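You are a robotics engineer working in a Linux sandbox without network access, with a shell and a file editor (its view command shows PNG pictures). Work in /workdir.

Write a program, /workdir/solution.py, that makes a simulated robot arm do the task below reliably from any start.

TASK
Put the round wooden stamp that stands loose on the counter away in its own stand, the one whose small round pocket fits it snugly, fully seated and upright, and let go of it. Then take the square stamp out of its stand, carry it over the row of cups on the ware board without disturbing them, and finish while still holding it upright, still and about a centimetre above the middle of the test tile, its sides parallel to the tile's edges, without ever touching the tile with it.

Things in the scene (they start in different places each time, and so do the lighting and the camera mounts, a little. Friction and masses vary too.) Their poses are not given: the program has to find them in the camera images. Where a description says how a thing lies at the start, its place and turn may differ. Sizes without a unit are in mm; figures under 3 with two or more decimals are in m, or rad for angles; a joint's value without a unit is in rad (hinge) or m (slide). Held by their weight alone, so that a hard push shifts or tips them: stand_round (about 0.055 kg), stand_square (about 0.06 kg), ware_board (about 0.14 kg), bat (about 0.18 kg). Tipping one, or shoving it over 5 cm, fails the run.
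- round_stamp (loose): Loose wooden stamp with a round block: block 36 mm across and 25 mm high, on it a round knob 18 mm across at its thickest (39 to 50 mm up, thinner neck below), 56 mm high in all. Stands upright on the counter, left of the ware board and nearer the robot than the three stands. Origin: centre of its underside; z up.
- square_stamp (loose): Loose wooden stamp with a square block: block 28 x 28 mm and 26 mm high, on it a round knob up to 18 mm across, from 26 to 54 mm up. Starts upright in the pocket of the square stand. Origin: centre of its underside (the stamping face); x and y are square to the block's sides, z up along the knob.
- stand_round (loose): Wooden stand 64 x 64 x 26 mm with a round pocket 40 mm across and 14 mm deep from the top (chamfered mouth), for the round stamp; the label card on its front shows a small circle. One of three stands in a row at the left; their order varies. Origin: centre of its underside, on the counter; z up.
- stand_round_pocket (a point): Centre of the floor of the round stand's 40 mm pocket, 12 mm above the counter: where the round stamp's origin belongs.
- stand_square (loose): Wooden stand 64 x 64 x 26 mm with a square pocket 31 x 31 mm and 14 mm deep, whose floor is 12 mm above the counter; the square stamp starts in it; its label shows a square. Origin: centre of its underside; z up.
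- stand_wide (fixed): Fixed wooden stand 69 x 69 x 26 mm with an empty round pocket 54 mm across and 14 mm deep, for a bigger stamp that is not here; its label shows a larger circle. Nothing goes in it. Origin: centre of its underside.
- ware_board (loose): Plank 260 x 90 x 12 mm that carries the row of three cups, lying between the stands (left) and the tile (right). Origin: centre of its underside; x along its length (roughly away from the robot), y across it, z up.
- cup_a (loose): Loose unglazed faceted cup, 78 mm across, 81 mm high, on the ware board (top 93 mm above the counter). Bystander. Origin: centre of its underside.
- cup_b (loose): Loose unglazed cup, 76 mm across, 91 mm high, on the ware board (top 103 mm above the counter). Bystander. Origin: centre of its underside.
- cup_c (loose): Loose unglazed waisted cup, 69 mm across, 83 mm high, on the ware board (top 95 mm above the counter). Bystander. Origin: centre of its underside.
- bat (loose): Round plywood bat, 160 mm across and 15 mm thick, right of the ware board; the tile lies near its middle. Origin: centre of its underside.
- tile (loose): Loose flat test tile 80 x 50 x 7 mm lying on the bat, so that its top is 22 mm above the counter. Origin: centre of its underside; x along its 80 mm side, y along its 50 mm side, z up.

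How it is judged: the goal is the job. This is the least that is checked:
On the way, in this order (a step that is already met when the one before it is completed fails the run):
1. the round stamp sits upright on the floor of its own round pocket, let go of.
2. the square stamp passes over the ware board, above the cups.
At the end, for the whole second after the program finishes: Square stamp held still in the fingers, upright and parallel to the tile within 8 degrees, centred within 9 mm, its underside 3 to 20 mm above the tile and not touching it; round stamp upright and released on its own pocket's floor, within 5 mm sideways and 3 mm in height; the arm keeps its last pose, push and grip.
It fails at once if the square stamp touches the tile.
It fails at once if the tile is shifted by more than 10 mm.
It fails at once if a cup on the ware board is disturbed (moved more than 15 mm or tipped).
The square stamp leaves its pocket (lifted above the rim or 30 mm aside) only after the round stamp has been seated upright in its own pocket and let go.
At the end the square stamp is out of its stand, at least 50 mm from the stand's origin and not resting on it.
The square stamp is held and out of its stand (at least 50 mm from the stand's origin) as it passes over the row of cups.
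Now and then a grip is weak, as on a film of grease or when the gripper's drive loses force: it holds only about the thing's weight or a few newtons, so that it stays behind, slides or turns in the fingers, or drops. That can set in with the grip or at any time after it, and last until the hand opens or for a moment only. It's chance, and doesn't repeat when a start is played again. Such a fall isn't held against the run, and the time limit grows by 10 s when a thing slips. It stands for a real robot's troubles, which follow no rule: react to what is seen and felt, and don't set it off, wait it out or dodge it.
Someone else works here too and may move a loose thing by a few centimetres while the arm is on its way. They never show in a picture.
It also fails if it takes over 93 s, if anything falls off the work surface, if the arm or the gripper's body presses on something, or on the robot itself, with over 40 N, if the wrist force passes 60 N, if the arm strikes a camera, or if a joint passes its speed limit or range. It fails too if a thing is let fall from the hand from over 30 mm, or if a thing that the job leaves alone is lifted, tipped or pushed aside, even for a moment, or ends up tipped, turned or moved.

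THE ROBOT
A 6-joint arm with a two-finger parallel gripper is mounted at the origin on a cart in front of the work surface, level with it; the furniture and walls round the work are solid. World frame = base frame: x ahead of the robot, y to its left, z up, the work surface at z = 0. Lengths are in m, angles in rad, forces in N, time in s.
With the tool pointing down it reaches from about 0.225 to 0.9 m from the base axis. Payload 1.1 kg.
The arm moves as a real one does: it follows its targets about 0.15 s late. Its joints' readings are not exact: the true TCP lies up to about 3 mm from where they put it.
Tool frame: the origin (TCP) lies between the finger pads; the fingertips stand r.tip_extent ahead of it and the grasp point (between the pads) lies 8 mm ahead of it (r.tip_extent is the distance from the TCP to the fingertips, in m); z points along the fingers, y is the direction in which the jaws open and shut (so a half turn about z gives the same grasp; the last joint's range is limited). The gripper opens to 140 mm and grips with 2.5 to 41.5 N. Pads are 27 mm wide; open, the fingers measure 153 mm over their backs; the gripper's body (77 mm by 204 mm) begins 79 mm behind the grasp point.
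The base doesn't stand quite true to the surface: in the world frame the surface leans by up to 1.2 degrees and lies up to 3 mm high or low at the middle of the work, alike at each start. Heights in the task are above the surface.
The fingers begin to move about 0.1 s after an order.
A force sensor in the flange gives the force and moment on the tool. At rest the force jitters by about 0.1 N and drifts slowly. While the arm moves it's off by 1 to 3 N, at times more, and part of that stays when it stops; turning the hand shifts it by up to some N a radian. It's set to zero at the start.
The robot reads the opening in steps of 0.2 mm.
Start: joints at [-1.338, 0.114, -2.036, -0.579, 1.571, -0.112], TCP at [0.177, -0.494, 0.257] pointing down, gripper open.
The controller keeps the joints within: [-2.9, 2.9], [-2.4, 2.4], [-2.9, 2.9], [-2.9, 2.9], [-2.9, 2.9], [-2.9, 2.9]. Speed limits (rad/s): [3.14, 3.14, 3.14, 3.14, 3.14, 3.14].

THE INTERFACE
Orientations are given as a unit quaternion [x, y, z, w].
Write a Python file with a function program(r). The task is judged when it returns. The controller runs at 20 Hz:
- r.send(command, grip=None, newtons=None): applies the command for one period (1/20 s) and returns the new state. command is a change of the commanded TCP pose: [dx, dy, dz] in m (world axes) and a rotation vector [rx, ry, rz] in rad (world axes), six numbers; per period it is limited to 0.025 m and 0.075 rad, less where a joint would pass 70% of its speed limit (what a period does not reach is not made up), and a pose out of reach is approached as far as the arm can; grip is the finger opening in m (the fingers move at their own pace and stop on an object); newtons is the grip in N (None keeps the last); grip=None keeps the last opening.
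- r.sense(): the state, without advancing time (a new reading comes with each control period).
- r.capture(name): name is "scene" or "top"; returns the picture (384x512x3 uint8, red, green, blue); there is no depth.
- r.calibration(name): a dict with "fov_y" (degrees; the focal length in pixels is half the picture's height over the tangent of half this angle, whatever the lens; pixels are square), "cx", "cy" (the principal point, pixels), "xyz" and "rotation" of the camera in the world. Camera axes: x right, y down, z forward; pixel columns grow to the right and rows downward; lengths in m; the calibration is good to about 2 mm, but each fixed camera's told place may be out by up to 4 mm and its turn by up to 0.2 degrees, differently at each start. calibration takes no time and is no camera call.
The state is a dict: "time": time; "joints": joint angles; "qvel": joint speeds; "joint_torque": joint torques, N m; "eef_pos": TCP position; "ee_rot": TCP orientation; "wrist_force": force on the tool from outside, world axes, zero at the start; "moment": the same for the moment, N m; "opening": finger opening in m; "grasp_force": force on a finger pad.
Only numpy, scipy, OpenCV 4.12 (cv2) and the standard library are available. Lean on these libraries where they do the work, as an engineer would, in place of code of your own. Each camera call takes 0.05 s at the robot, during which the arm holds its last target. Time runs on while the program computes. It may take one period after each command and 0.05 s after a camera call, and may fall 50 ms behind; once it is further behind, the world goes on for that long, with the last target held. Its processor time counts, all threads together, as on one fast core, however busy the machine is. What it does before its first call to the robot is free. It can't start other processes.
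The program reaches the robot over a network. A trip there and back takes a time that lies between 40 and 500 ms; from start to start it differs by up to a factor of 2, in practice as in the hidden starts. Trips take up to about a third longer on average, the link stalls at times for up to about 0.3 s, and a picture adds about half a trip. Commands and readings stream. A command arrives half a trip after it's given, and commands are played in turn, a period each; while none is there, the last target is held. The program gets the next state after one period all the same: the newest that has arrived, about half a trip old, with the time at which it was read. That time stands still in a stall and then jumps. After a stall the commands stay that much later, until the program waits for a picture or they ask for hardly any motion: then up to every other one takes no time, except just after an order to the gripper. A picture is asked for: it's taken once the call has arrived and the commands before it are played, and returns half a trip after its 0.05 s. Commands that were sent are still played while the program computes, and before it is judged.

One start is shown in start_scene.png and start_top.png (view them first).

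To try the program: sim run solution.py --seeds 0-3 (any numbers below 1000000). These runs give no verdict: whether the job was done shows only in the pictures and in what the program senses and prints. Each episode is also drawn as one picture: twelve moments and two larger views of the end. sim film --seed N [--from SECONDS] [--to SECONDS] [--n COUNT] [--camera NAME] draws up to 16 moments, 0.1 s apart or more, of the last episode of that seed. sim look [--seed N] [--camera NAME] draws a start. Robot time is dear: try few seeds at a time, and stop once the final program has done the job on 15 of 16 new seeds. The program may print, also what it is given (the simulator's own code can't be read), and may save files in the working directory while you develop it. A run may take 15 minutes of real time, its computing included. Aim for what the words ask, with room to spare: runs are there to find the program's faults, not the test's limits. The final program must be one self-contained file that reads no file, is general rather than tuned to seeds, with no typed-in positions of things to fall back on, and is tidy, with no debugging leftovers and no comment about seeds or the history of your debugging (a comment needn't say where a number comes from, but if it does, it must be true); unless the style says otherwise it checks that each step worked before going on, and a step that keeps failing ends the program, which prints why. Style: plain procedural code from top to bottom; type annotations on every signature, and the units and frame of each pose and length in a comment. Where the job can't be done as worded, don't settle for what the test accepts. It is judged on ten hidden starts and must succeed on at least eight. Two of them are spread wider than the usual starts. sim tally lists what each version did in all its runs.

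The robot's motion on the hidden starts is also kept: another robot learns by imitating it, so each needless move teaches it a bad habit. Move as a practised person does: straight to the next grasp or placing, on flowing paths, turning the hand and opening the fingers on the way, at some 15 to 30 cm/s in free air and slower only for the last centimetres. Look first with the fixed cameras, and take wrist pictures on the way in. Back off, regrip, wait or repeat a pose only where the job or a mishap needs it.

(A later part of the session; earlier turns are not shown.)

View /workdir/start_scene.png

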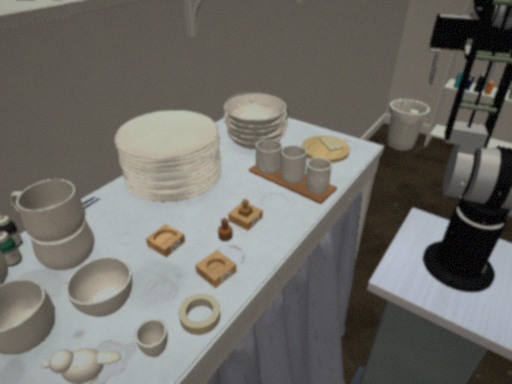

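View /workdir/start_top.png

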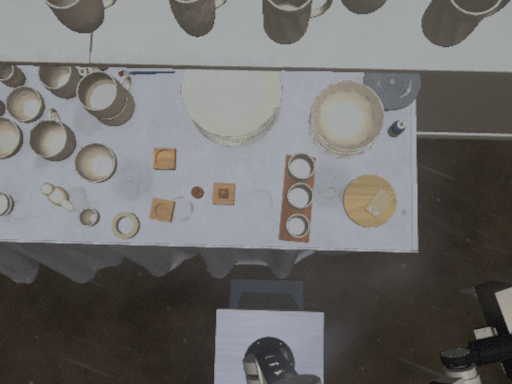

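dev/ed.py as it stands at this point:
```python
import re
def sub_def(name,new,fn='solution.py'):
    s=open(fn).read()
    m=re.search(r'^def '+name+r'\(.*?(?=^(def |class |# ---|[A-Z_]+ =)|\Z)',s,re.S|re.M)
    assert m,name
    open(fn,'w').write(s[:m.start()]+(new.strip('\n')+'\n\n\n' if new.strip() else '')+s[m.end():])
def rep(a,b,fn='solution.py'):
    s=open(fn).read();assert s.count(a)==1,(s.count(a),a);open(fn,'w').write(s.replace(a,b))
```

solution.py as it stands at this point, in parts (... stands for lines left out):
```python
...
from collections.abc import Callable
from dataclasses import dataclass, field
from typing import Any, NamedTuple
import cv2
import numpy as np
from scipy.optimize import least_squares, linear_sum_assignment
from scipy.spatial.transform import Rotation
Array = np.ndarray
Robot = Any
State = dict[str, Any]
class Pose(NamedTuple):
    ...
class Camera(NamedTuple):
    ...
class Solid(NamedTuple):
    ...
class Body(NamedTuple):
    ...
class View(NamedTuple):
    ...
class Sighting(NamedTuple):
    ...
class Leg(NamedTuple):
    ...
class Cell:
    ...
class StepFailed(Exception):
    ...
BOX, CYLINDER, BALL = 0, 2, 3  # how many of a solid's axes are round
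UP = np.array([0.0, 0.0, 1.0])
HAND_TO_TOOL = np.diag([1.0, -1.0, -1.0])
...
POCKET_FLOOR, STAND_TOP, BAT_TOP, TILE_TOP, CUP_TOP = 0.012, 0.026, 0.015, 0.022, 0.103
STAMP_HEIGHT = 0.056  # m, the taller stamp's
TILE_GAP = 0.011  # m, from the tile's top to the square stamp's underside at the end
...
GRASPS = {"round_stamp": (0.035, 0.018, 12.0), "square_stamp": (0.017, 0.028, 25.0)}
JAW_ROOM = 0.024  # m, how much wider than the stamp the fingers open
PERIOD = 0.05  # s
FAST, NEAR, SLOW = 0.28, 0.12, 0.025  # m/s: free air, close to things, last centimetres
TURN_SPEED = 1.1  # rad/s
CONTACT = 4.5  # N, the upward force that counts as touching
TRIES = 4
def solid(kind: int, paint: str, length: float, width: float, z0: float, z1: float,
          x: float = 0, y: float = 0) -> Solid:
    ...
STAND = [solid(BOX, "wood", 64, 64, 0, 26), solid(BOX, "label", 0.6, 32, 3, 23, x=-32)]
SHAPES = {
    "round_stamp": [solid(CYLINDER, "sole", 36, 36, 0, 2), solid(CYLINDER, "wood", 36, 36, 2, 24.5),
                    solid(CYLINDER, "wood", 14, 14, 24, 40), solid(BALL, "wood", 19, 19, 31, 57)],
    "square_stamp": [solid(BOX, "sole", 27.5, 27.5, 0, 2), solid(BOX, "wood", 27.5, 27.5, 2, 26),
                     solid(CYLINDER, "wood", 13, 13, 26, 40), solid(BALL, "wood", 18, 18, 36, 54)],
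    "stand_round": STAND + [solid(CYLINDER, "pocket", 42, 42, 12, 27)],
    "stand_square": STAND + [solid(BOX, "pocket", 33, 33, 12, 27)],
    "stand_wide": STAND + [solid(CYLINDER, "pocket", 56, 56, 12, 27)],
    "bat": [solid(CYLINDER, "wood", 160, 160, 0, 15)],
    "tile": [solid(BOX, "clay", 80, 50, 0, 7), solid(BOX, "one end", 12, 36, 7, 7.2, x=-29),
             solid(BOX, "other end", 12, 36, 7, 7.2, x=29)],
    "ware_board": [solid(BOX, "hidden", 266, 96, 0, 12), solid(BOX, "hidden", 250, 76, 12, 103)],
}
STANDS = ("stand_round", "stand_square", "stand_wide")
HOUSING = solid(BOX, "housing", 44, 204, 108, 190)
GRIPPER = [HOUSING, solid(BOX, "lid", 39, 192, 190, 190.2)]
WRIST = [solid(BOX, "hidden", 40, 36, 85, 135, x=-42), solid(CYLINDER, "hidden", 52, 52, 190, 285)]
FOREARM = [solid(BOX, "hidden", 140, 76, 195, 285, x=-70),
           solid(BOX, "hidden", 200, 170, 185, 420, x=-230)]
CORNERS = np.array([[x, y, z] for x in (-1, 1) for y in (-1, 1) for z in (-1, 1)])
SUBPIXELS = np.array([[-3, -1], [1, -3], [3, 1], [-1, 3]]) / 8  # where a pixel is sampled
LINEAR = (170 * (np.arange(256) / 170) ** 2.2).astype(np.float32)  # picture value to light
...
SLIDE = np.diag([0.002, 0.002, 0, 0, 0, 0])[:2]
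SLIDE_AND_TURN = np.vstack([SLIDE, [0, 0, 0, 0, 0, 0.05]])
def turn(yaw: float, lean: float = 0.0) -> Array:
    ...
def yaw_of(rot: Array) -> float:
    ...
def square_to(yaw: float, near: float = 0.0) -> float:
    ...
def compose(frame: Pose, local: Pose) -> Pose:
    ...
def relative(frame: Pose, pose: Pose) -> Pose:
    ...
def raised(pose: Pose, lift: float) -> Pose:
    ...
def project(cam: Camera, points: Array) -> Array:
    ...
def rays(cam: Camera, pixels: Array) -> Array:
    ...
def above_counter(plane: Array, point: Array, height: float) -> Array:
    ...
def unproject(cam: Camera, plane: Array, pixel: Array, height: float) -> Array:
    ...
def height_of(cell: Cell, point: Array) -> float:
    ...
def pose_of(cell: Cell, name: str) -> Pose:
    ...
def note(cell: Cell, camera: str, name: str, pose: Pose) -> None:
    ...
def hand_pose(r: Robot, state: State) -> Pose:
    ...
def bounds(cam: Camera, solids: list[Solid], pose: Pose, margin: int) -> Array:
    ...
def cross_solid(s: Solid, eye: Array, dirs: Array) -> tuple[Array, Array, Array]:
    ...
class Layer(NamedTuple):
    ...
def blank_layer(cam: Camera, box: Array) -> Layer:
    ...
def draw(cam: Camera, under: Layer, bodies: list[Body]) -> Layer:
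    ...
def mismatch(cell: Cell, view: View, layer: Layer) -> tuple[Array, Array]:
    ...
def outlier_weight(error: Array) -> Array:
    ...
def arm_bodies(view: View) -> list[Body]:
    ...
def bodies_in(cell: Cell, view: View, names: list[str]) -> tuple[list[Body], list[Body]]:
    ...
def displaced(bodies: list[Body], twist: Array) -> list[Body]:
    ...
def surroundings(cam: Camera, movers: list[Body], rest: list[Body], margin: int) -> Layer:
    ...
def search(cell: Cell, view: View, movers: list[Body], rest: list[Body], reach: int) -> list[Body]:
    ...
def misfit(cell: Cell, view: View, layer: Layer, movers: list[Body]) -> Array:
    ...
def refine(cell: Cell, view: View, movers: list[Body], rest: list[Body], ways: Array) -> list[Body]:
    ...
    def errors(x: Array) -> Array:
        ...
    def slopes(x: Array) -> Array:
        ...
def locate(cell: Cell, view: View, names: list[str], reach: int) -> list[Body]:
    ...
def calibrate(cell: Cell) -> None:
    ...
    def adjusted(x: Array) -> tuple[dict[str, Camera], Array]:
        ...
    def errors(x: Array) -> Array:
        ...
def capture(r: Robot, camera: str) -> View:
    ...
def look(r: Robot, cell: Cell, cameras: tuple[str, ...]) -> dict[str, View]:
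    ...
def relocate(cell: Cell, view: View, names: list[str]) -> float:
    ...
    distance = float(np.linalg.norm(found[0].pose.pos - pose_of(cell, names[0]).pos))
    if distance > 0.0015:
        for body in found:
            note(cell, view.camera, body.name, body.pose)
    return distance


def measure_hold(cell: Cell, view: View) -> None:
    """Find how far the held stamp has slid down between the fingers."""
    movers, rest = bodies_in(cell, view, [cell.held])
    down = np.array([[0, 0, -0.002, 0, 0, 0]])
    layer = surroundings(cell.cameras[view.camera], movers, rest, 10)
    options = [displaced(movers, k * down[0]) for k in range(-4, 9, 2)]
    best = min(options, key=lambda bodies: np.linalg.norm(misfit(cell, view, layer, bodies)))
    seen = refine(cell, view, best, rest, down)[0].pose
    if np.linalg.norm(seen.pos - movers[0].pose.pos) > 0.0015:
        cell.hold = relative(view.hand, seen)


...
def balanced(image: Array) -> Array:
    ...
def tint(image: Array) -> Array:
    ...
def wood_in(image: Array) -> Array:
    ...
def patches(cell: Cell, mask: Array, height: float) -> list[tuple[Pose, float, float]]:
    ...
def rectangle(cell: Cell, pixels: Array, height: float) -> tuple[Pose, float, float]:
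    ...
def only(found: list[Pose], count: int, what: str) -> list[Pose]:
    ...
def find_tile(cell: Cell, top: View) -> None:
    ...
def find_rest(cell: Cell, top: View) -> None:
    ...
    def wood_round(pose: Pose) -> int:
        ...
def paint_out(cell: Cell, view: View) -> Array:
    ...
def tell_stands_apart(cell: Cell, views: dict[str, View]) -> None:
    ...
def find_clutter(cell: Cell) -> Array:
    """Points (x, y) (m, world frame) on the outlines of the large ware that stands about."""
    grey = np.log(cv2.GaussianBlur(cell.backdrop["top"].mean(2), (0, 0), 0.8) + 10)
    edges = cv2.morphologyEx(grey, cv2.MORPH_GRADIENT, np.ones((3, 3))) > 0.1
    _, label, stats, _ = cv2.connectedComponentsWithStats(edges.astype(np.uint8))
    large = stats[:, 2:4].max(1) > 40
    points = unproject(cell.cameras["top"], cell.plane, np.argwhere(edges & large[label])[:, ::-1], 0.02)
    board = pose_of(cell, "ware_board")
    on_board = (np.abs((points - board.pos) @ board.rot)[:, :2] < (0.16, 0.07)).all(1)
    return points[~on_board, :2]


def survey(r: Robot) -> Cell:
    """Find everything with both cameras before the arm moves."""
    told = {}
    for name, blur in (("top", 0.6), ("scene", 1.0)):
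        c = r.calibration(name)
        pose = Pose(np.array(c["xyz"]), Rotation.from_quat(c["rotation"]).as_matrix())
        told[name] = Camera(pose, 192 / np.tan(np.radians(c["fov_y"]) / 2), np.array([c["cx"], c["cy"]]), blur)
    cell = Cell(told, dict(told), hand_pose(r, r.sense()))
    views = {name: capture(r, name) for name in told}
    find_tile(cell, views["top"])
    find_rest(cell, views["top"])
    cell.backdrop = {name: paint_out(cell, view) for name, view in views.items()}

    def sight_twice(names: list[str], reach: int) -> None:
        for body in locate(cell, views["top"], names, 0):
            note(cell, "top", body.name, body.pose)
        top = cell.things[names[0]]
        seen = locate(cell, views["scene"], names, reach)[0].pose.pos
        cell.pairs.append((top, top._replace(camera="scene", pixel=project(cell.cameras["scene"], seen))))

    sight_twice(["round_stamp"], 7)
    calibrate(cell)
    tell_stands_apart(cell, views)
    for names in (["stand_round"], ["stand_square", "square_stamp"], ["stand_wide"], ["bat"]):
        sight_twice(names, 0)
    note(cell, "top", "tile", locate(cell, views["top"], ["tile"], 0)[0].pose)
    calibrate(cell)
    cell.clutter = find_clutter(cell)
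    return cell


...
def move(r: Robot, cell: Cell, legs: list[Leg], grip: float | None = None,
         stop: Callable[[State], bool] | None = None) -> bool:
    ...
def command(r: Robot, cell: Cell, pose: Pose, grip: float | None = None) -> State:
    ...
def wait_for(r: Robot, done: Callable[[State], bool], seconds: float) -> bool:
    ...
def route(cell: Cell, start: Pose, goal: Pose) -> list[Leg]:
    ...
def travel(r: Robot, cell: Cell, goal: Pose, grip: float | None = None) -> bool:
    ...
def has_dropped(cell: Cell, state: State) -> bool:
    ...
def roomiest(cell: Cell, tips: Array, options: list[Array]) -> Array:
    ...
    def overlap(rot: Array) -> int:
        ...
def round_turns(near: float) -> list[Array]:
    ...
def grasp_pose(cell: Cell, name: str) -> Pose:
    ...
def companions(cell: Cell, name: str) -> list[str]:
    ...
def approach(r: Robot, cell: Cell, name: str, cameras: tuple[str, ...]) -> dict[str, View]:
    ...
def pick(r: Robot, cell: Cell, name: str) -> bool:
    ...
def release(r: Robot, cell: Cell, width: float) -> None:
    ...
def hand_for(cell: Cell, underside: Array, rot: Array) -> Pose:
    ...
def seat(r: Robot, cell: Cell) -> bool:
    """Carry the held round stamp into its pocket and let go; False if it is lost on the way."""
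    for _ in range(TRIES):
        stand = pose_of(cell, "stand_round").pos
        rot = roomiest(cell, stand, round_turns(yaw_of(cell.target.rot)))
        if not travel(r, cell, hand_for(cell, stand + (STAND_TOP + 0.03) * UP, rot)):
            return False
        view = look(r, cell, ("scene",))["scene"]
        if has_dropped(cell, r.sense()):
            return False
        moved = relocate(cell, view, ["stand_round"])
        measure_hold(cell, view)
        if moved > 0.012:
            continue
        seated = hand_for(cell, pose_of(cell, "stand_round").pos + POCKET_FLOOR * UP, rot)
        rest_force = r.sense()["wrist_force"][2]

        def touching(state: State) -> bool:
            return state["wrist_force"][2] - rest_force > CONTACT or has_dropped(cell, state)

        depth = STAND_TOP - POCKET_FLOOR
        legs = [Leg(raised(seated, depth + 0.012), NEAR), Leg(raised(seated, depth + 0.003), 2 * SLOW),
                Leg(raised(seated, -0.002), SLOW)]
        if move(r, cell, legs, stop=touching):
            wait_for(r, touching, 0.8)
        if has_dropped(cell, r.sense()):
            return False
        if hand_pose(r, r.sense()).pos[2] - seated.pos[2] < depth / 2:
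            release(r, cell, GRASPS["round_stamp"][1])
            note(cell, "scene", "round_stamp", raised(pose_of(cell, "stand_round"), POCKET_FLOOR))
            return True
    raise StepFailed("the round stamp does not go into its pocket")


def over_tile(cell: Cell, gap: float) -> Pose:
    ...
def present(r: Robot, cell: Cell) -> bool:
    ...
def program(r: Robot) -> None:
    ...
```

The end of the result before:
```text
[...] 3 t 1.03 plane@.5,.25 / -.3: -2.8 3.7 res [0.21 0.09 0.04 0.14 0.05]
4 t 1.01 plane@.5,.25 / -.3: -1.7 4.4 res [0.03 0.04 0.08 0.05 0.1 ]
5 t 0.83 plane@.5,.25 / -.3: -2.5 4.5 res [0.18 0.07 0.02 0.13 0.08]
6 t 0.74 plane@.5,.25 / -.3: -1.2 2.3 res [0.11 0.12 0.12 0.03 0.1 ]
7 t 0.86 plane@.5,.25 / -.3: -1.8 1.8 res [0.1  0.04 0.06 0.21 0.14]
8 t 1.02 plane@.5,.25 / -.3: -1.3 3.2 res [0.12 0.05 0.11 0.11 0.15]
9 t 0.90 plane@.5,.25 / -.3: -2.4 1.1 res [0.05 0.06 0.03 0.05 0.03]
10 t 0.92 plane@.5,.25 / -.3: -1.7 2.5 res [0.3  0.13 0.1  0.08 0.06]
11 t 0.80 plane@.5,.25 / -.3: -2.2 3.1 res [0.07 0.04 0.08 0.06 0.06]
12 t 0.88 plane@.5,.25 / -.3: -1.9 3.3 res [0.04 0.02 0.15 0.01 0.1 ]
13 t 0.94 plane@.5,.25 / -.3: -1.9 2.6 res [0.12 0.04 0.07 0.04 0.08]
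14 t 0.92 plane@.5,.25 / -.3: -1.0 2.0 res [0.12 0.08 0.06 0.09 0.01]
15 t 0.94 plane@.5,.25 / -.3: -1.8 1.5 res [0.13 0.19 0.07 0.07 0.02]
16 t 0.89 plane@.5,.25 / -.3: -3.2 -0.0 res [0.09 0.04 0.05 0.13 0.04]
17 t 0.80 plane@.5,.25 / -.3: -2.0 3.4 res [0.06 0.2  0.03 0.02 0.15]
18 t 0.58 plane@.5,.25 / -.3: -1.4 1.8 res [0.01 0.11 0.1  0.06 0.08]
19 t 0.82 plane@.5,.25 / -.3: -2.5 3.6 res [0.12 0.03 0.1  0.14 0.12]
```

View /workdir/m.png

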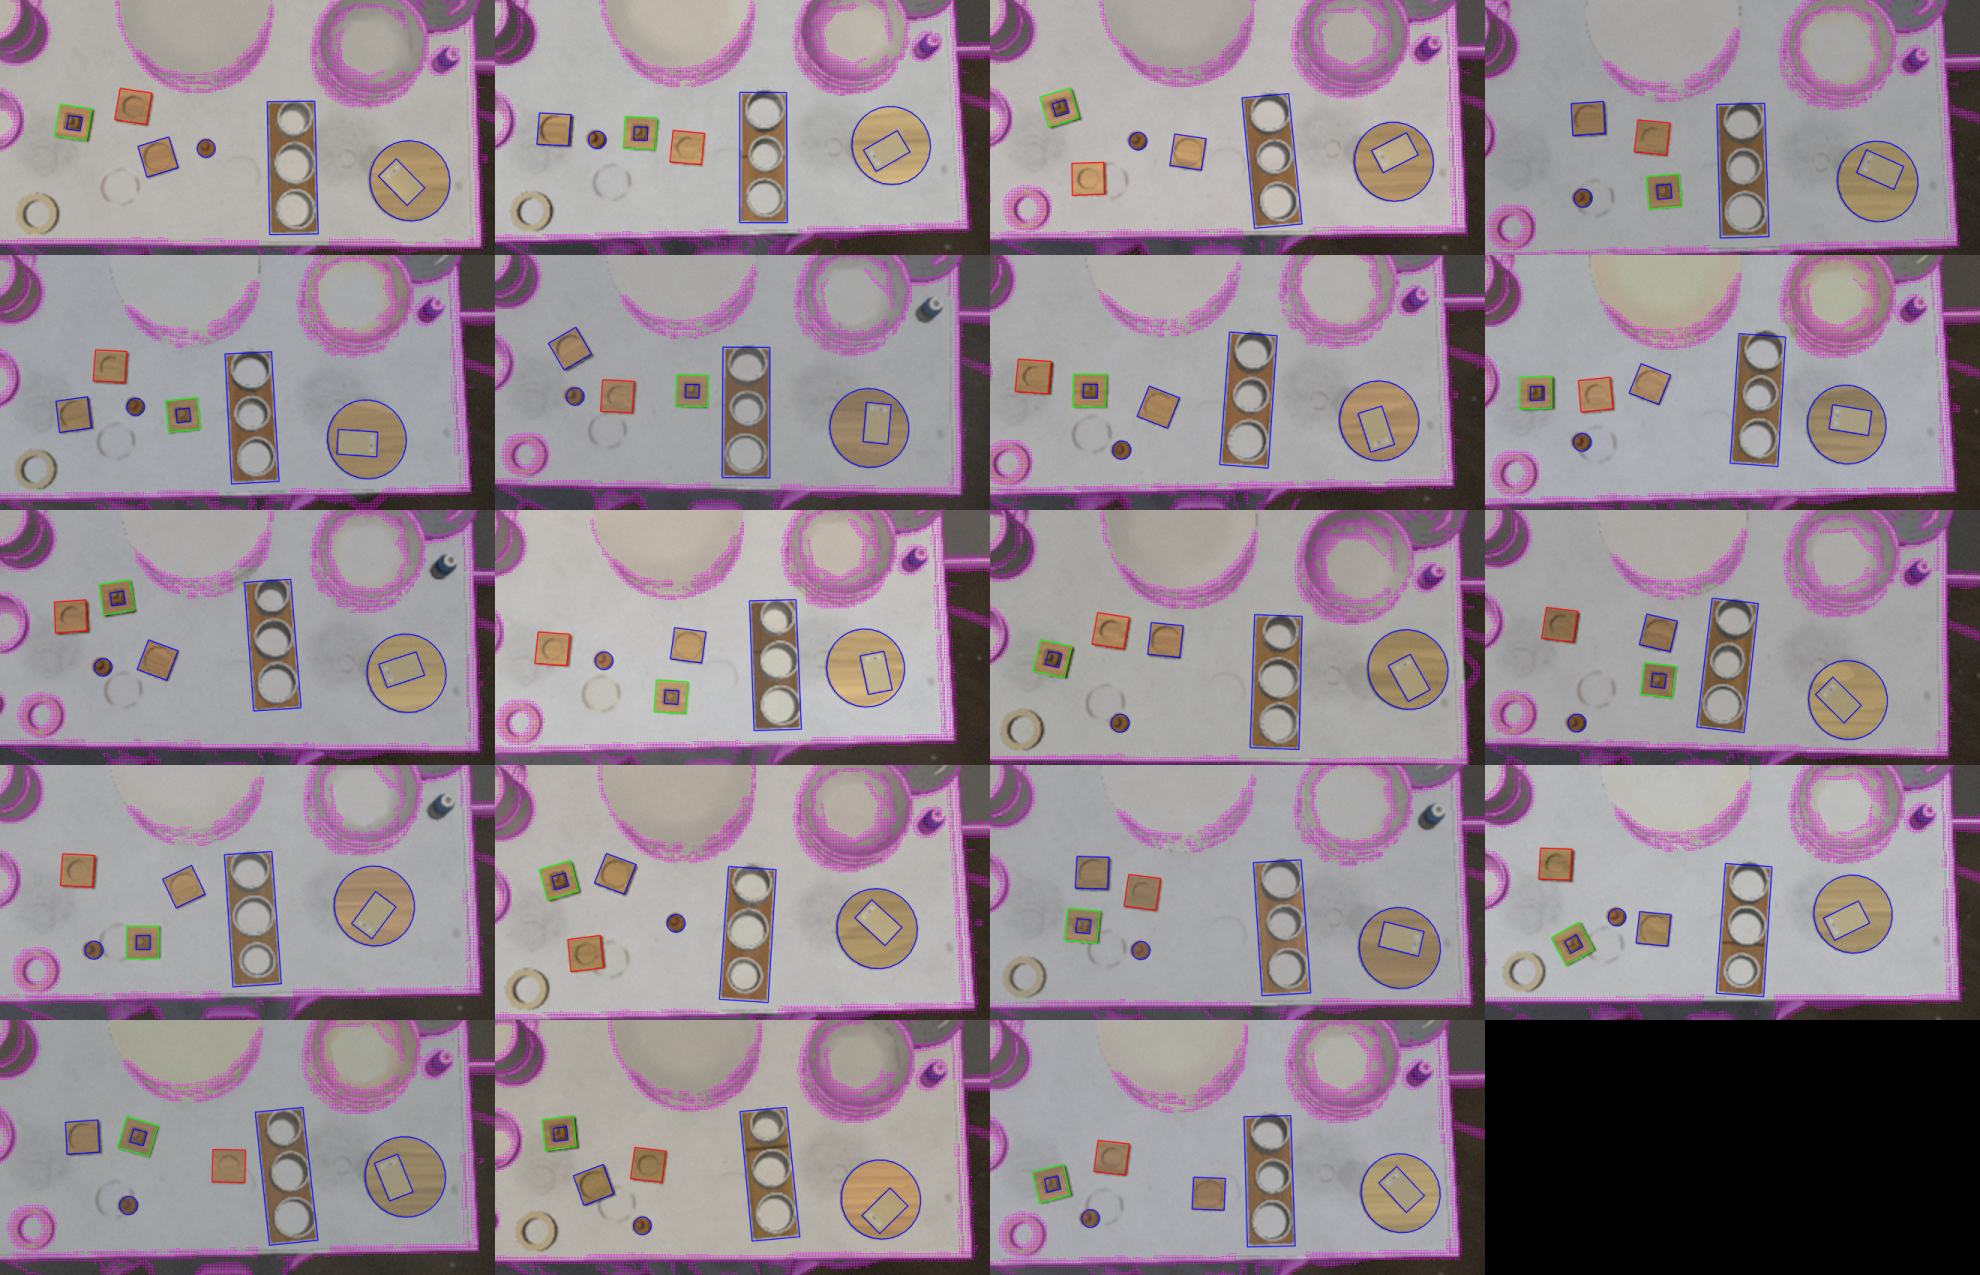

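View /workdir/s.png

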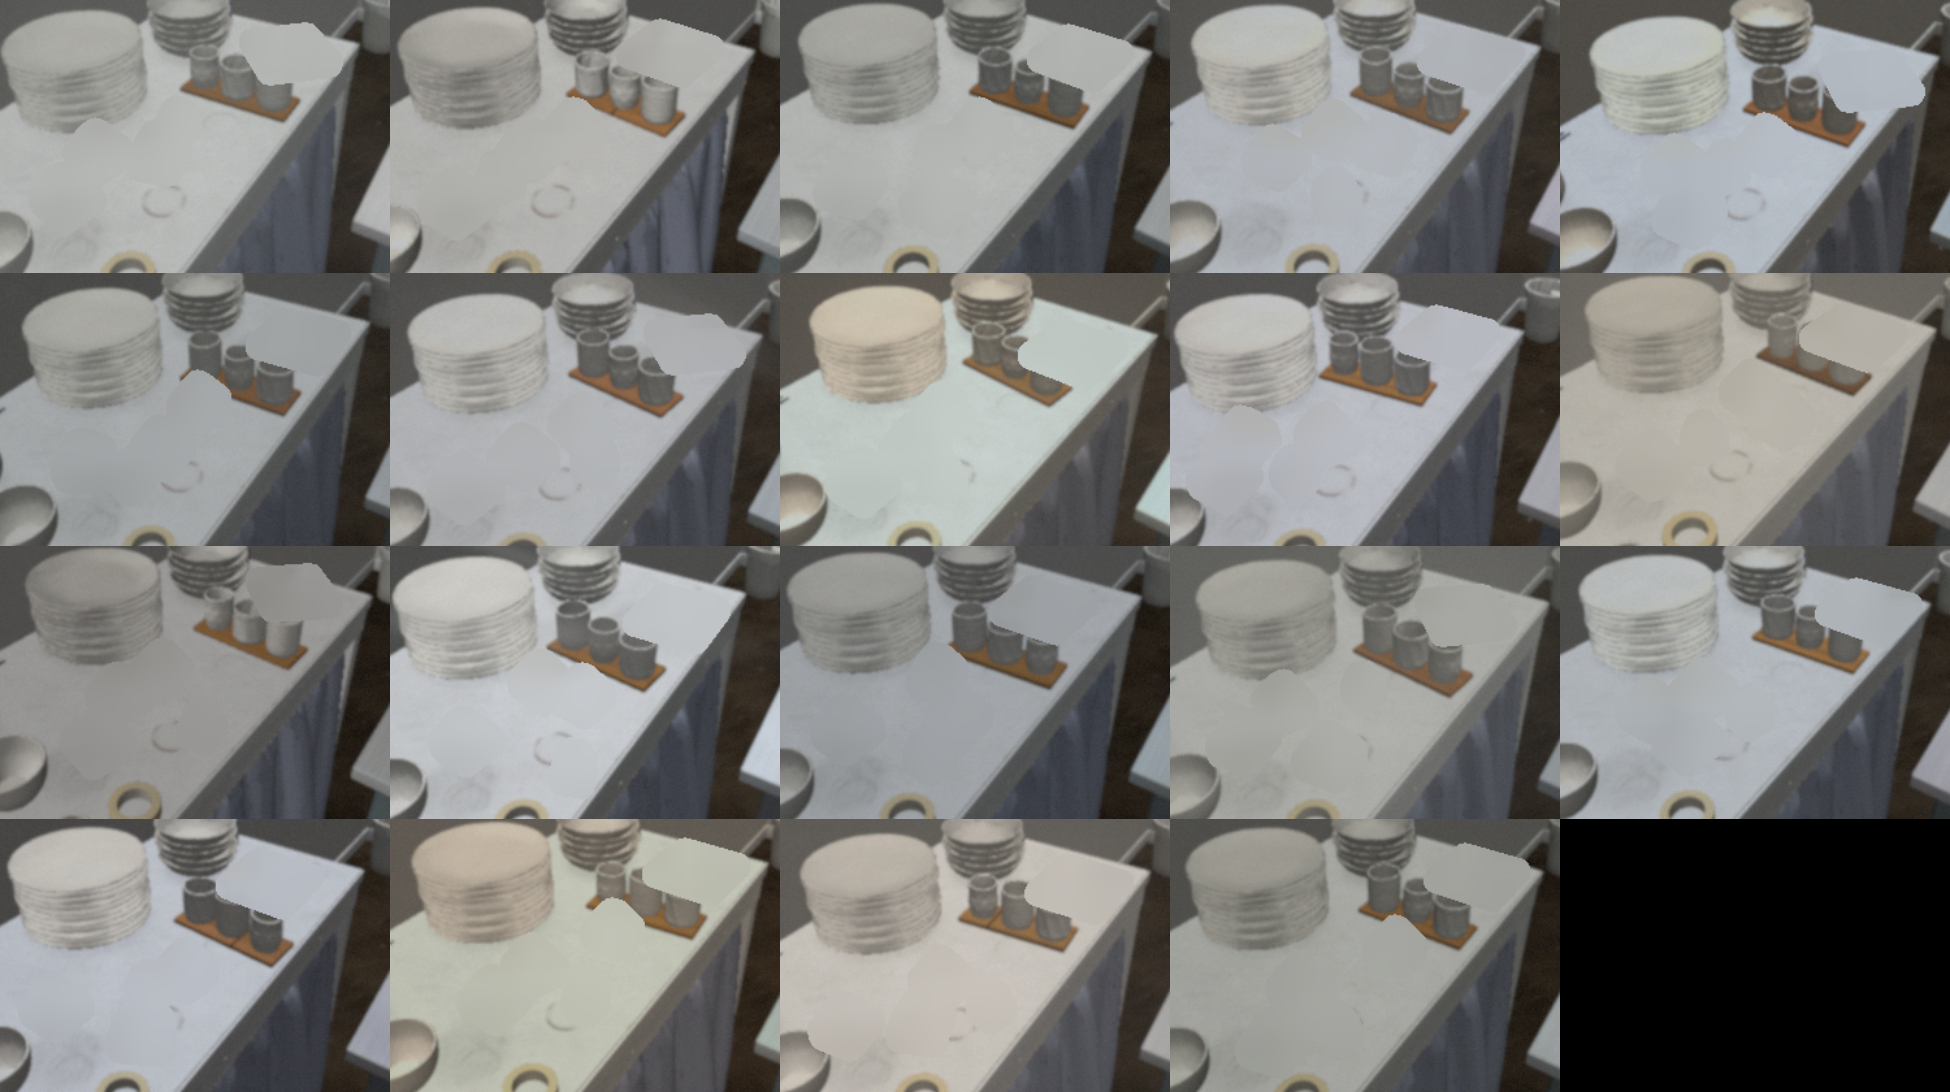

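```bash
cd /workdir; python3 - <<'E'
import sys;sys.path.insert(0,'dev')
from ed import *
sub_def('paint_out','''
def paint_out(cell: Cell, view: View, margin: int) -> Array:
    """A picture with bare counter over the stamps, stands and bat, and margin pixels round them."""
    cam = cell.cameras[view.camera]
    mask = np.zeros(view.image.shape[:2], np.uint8)
    for body in bodies_in(cell, view, list(set(cell.things) - {"ware_board"}))[0]:
        layer = draw(cam, surroundings(cam, [body], [], 0), [body])
        (u0, v0), (u1, v1) = layer.box
        mask[v0:v1, u0:u1] |= layer.paint.any(0)
    mask = cv2.dilate(mask, cv2.getStructuringElement(cv2.MORPH_ELLIPSE, (2 * margin + 1,) * 2)) > 0
    bare = (cv2.inRange(balanced(view.image), (0.75,) * 3, (1.25,) * 3) > 0) & ~mask
    total = cv2.blur(view.image * bare[..., None], (61, 61))
    share = cv2.blur(bare.astype(np.float32), (61, 61))
    picture = view.image.copy()
    picture[mask] = total[mask] / (share[mask, None] + 1e-6)
    return picture
''')
rep("paint_out(cell, view) for","paint_out(cell, view, 10) for")
rep('''    tell_stands_apart(cell, views)
''','''    tell_stands_apart(cell, views)
    cell.backdrop = {name: paint_out(cell, view, 4) for name, view in views.items()}
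''')
rep('''np.ones((3, 3))) > 0.1
    _, label, stats, _ = cv2.connectedComponentsWithStats(edges.astype(np.uint8))
    large = stats[:, 2:4].max(1) > 40''','''np.ones((3, 3))) > 0.08
    _, label, stats, _ = cv2.connectedComponentsWithStats(cv2.dilate(edges.astype(np.uint8), np.ones((3, 3))))
    large = stats[:, 2:4].max(1) > 45''')
E
OMP_NUM_THREADS=1 python3 dev/off.py | cut -c1-100
cat > dev/run.py <<'E'
"""runs solution.py with logging"""
import sys,pickle,time,copy,types,numpy as np
S=types.ModuleType('solution');sys.modules['solution']=S
exec(compile(open('/workdir/solution.py').read(),'solution.py','exec'),S.__dict__)
import os
LOG={'states':[],'shots':[],'ev':[]}
class P:
    def __init__(s,r): s.r=r;s.tip_extent=r.tip_extent
    def calibration(s,n): LOG.setdefault('cal',{})[n]=c=s.r.calibration(n);return c
    def sense(s): return s.r.sense()
    def send(s,c,grip=None,newtons=None):
        st=s.r.send(c,grip=grip,newtons=newtons);LOG['states'].append((np.array(c),grip,st));return st
    def capture(s,n):
        im=s.r.capture(n);LOG['shots'].append((n,im,s.r.sense()));return im
R=None
def mm(a): return (np.asarray(a)*1000).round(1).tolist()
def wrap(name,after):
    if not hasattr(S,name): return
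    f=getattr(S,name)
    def g(*a,**k):
        c=time.process_time()
        cell=next((x for x in a if isinstance(x,S.Cell)),None);view=next((x for x in a if isinstance(x,S.View)),None)
        if view is not None: LOG['ev'].append((name,len(LOG['shots']),{k_:v for k_,v in copy.deepcopy({k_:v for k_,v in vars(cell).items() if k_!='backdrop'}).items()},view._replace(image=None),[x for x in a if isinstance(x,(str,list))]))
        h0=cell.hold if cell else None
        o=f(*a,**k);print('%5.2f %s(%.2f)'%(R.sense()['time'],name,time.process_time()-c),after(o,a,h0));return o
    setattr(S,name,g)
def pl(c): return 'plane L %.1f R %.1f'%(1e3*c.plane@[1,.5,.25],1e3*c.plane@[1,.5,-.3])
def st():
    s=R.sense();return 'open %.1f gf %.1f F %s tip %s'%(s['opening']*1e3,s['grasp_force'],s['wrist_force'].round(1),mm(S.hand_pose(R,s).pos))
def ori(c): return 'yaw %.0f lean %.0f'%(np.degrees(S.yaw_of(c.target.rot)),np.degrees(np.arccos(min(1,c.target.rot[2,2]))))
wrap('survey',lambda o,a,h:(LOG.update(backdrop=o.backdrop),pl(o)+' '+' '.join('%s%s'%(n,np.round(mm(S.pose_of(o,n).pos[:2])).astype(int)) for n in o.things))[1])
wrap('look',lambda o,a,h:pl(a[1])+' lag %s '%[mm(v.hand.pos-a[1].target.pos) for v in o.values()]+ori(a[1]))
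wrap('relocate',lambda o,a,h:'%s moved %s'%(a[2],None if o is None else mm(o)))
wrap('measure_hold',lambda o,a,h:'%s -> %s %s'%(mm(h.pos),mm(a[0].hold.pos),o))
for n in('pick','seat','present'): wrap(n,lambda o,a,h:'%s %s'%(o,st()))
for n in('is_seated','tile_moved'): wrap(n,lambda o,a,h:o)
wrap('find_fallen',lambda o,a,h:(mm(S.pose_of(a[1],a[2]).pos),S.pose_of(a[1],a[2]).rot[:,2].round(2)))
wrap('stand_up',lambda o,a,h:(o,st()))
if os.path.exists('/workdir/dev/hook.py'): exec(open('/workdir/dev/hook.py').read())
def program(r):
    global R
    R=P(r)
    try: S.program(R)
    finally:
        key='%.6f'%LOG['cal']['top']['xyz'][0];print('KEY',key)
        pickle.dump(LOG,open('/workdir/data/r_%s.pkl'%key,'wb'))
E
cat > dev/go.sh <<'E'
#!/bin/bash
cd /workdir; sim run dev/run.py --seeds $1 > last.log; cat last.log >> all.log; cat last.log
python3 - <<'F'
import re,os
for b in re.split(r'(?m)^(?=seed \d+:)',open('last.log').read()):
    m=re.match(r'seed (\d+):',b);k=re.search(r'KEY (\S+)',b)
    if m and k: os.rename(f'data/r_{k[1]}.pkl',f'data/run{m[1]}.pkl')
F
E
chmod +x dev/go.sh; dev/go.sh 0-1
```

View /workdir/m.png

```text
0 t 0.93 plane@.5,.25 / -.3: -1.6 1.1 res [0.09 0.05 0.02 0.07 0.02]
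2 t 0.94 plane@.5,.25 / -.3: -3.1 -0.2 res [0.11 0.02 0.08 0.06 0.05]
3 t 0.92 plane@.5,.25 / -.3: -2.8 3.6 res [0.19 0.1  0.04 0.12 0.06]
4 t 0.94 plane@.5,.25 / -.3: -1.7 4.4 res [0.03 0.04 0.07 0.05 0.09]
5 t 0.87 plane@.5,.25 / -.3: -2.5 4.5 res [0.19 0.08 0.01 0.14 0.08]
6 t 0.69 plane@.5,.25 / -.3: -1.0 2.2 res [0.09 0.07 0.1  0.03 0.09]
7 t 0.62 plane@.5,.25 / -.3: -1.8 1.8 res [0.09 0.04 0.06 0.21 0.14]
8 t 0.67 plane@.5,.25 / -.3: -1.4 3.3 res [0.12 0.04 0.1  0.1  0.13]
9 t 0.91 plane@.5,.25 / -.3: -2.5 1.1 res [0.05 0.05 0.03 0.06 0.03]
10 t 0.79 plane@.5,.25 / -.3: -1.6 2.4 res [0.31 0.15 0.1  0.06 0.05]
11 t 1.07 plane@.5,.25 / -.3: -2.2 3.1 res [0.06 0.04 0.07 0.04 0.05]
12 t 1.07 plane@.5,.25 / -.3: -2.0 3.4 res [0.04 0.02 0.15 0.   0.11]
13 t 0.88 plane@.5,.25 / -.3: -1.9 2.5 res [0.13 0.03 0.08 0.03 0.05]
14 t 1.00 plane@.5,.25 / -.3: -1.0 2.1 res [0.1  0.07 0.07 0.08 0.02]
15 t 0.94 plane@.5,.25 / -.3: -1.8 1.6 res [0.13 0.15 0.05 0.04 0.02]
16 t 0.96 plane@.5,.25 / -.3: -3.2 -0.1 res [0.08 0.05 0.03 0.13 0.04]
17 t 0.93 plane@.5,.25 / -.3: -1.9 3.2 res [0.06 0.16 0.03 0.01 0.13]
18 t 0.56 plane@.5,.25 / -.3: -1.4 1.9 res [0.03 0.12 0.1  0.06 0.08]
19 t 0.80 plane@.5,.25 / -.3: -2.4 3.5 res [0.11 0.05 0.12 0.15 0.11]
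seed 0: ran (16.75 s, 0.72 s of it while the program computed)
  peaks (forces smoothed over 0.04 s; joint_speed as a share of its limit): {'wrist_N': 18.41, 'joint_speed': 0.25}
  printed:
     0.85 survey(1.13) plane L -1.6 R 1.1 bat[ 459 -298] tile[ 456 -280] stand_round[604 254] stand_square[571 372] stand_wide[503 203] round_stamp[523 108] ware_board[485 -64] square_stamp[571 372]
     4.76 look(0.46) plane L 12.4 R 14.9 lag [[-0.0, -0.5, 1.6], [0.1, -0.4, 0.7]] yaw 0 lean 0
     4.76 relocate(0.06) ['round_stamp'] moved 0.6
     5.93 pick(0.05) True open 16.0 gf 11.3 F [-4.9 -2.   1. ] tip [521.5, 108.0, 49.0]
     7.88 look(0.28) plane L 12.5 R 14.9 lag [[-0.1, -1.3, 1.0]] yaw -15 lean 0
     7.88 relocate(0.14) ['stand_round'] moved 0.2
     7.93 measure_hold(0.06) [-0.6, -0.0, -35.9] -> [-0.6, -0.0, -35.9] None
    10.06 look(0.29) plane L 12.4 R 14.8 lag [[-0.2, -0.2, 0.1]] yaw -15 lean 0
    10.06 relocate(0.10) ['stand_round'] moved 1.1
    10.06 measure_hold(0.06) [-0.6, -0.0, -35.9] -> [-0.6, -0.0, -32.2] None
    12.11 look(0.19) plane L 12.4 R 14.8 lag [[-0.1, -0.3, 0.2]] yaw -15 lean 0
    12.13 relocate(0.13) ['stand_round'] moved 3.1
    12.13 measure_hold(0.06) [-0.6, -0.0, -32.2] -> [-0.6, -0.0, -32.2] None
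    14.22 look(0.28) plane L 12.3 R 14.7 lag [[-0.1, -0.3, 0.2]] yaw -15 lean 0
    14.22 relocate(0.08) ['stand_round'] moved 0.6
    14.22 measure_hold(0.05) [-0.6, -0.0, -32.2] -> [-0.6, -0.0, -32.2] None
    Stopped: the round stamp does not go into its pocket.
    KEY 0.373790
seed 1: ran (8.79 s, 0.58 s of it while the program computed)
  peaks (forces smoothed over 0.04 s; joint_speed as a share of its limit): {'wrist_N': 0.95, 'joint_speed': 0.23}
  printed:
     1.02 survey(0.93) plane L -1.2 R 1.7 bat[ 497 -320] tile[ 479 -334] stand_round[420 296] stand_square[507 370] stand_wide[591 274] round_stamp[520 197] ware_board[516 -48] square_stamp[507 370]
     5.39 look(0.63) plane L 22.1 R 23.0 lag [[-0.1, -0.7, 1.3], [0.1, -0.3, 0.6]] yaw 0 lean 0
     5.39 relocate(0.08) ['round_stamp'] moved 0.9
     7.23 pick(0.08) False open 22.3 gf 0.0 F [1.9 4.6 0.3] tip [505.6, 200.5, 57.7]
    Stopped: round.
    KEY 0.376044
seed 0 drawn, picture: /workdir/pics/film_27_0.png
seed 1 drawn, picture: /workdir/pics/film_27_1.png
2 run
```

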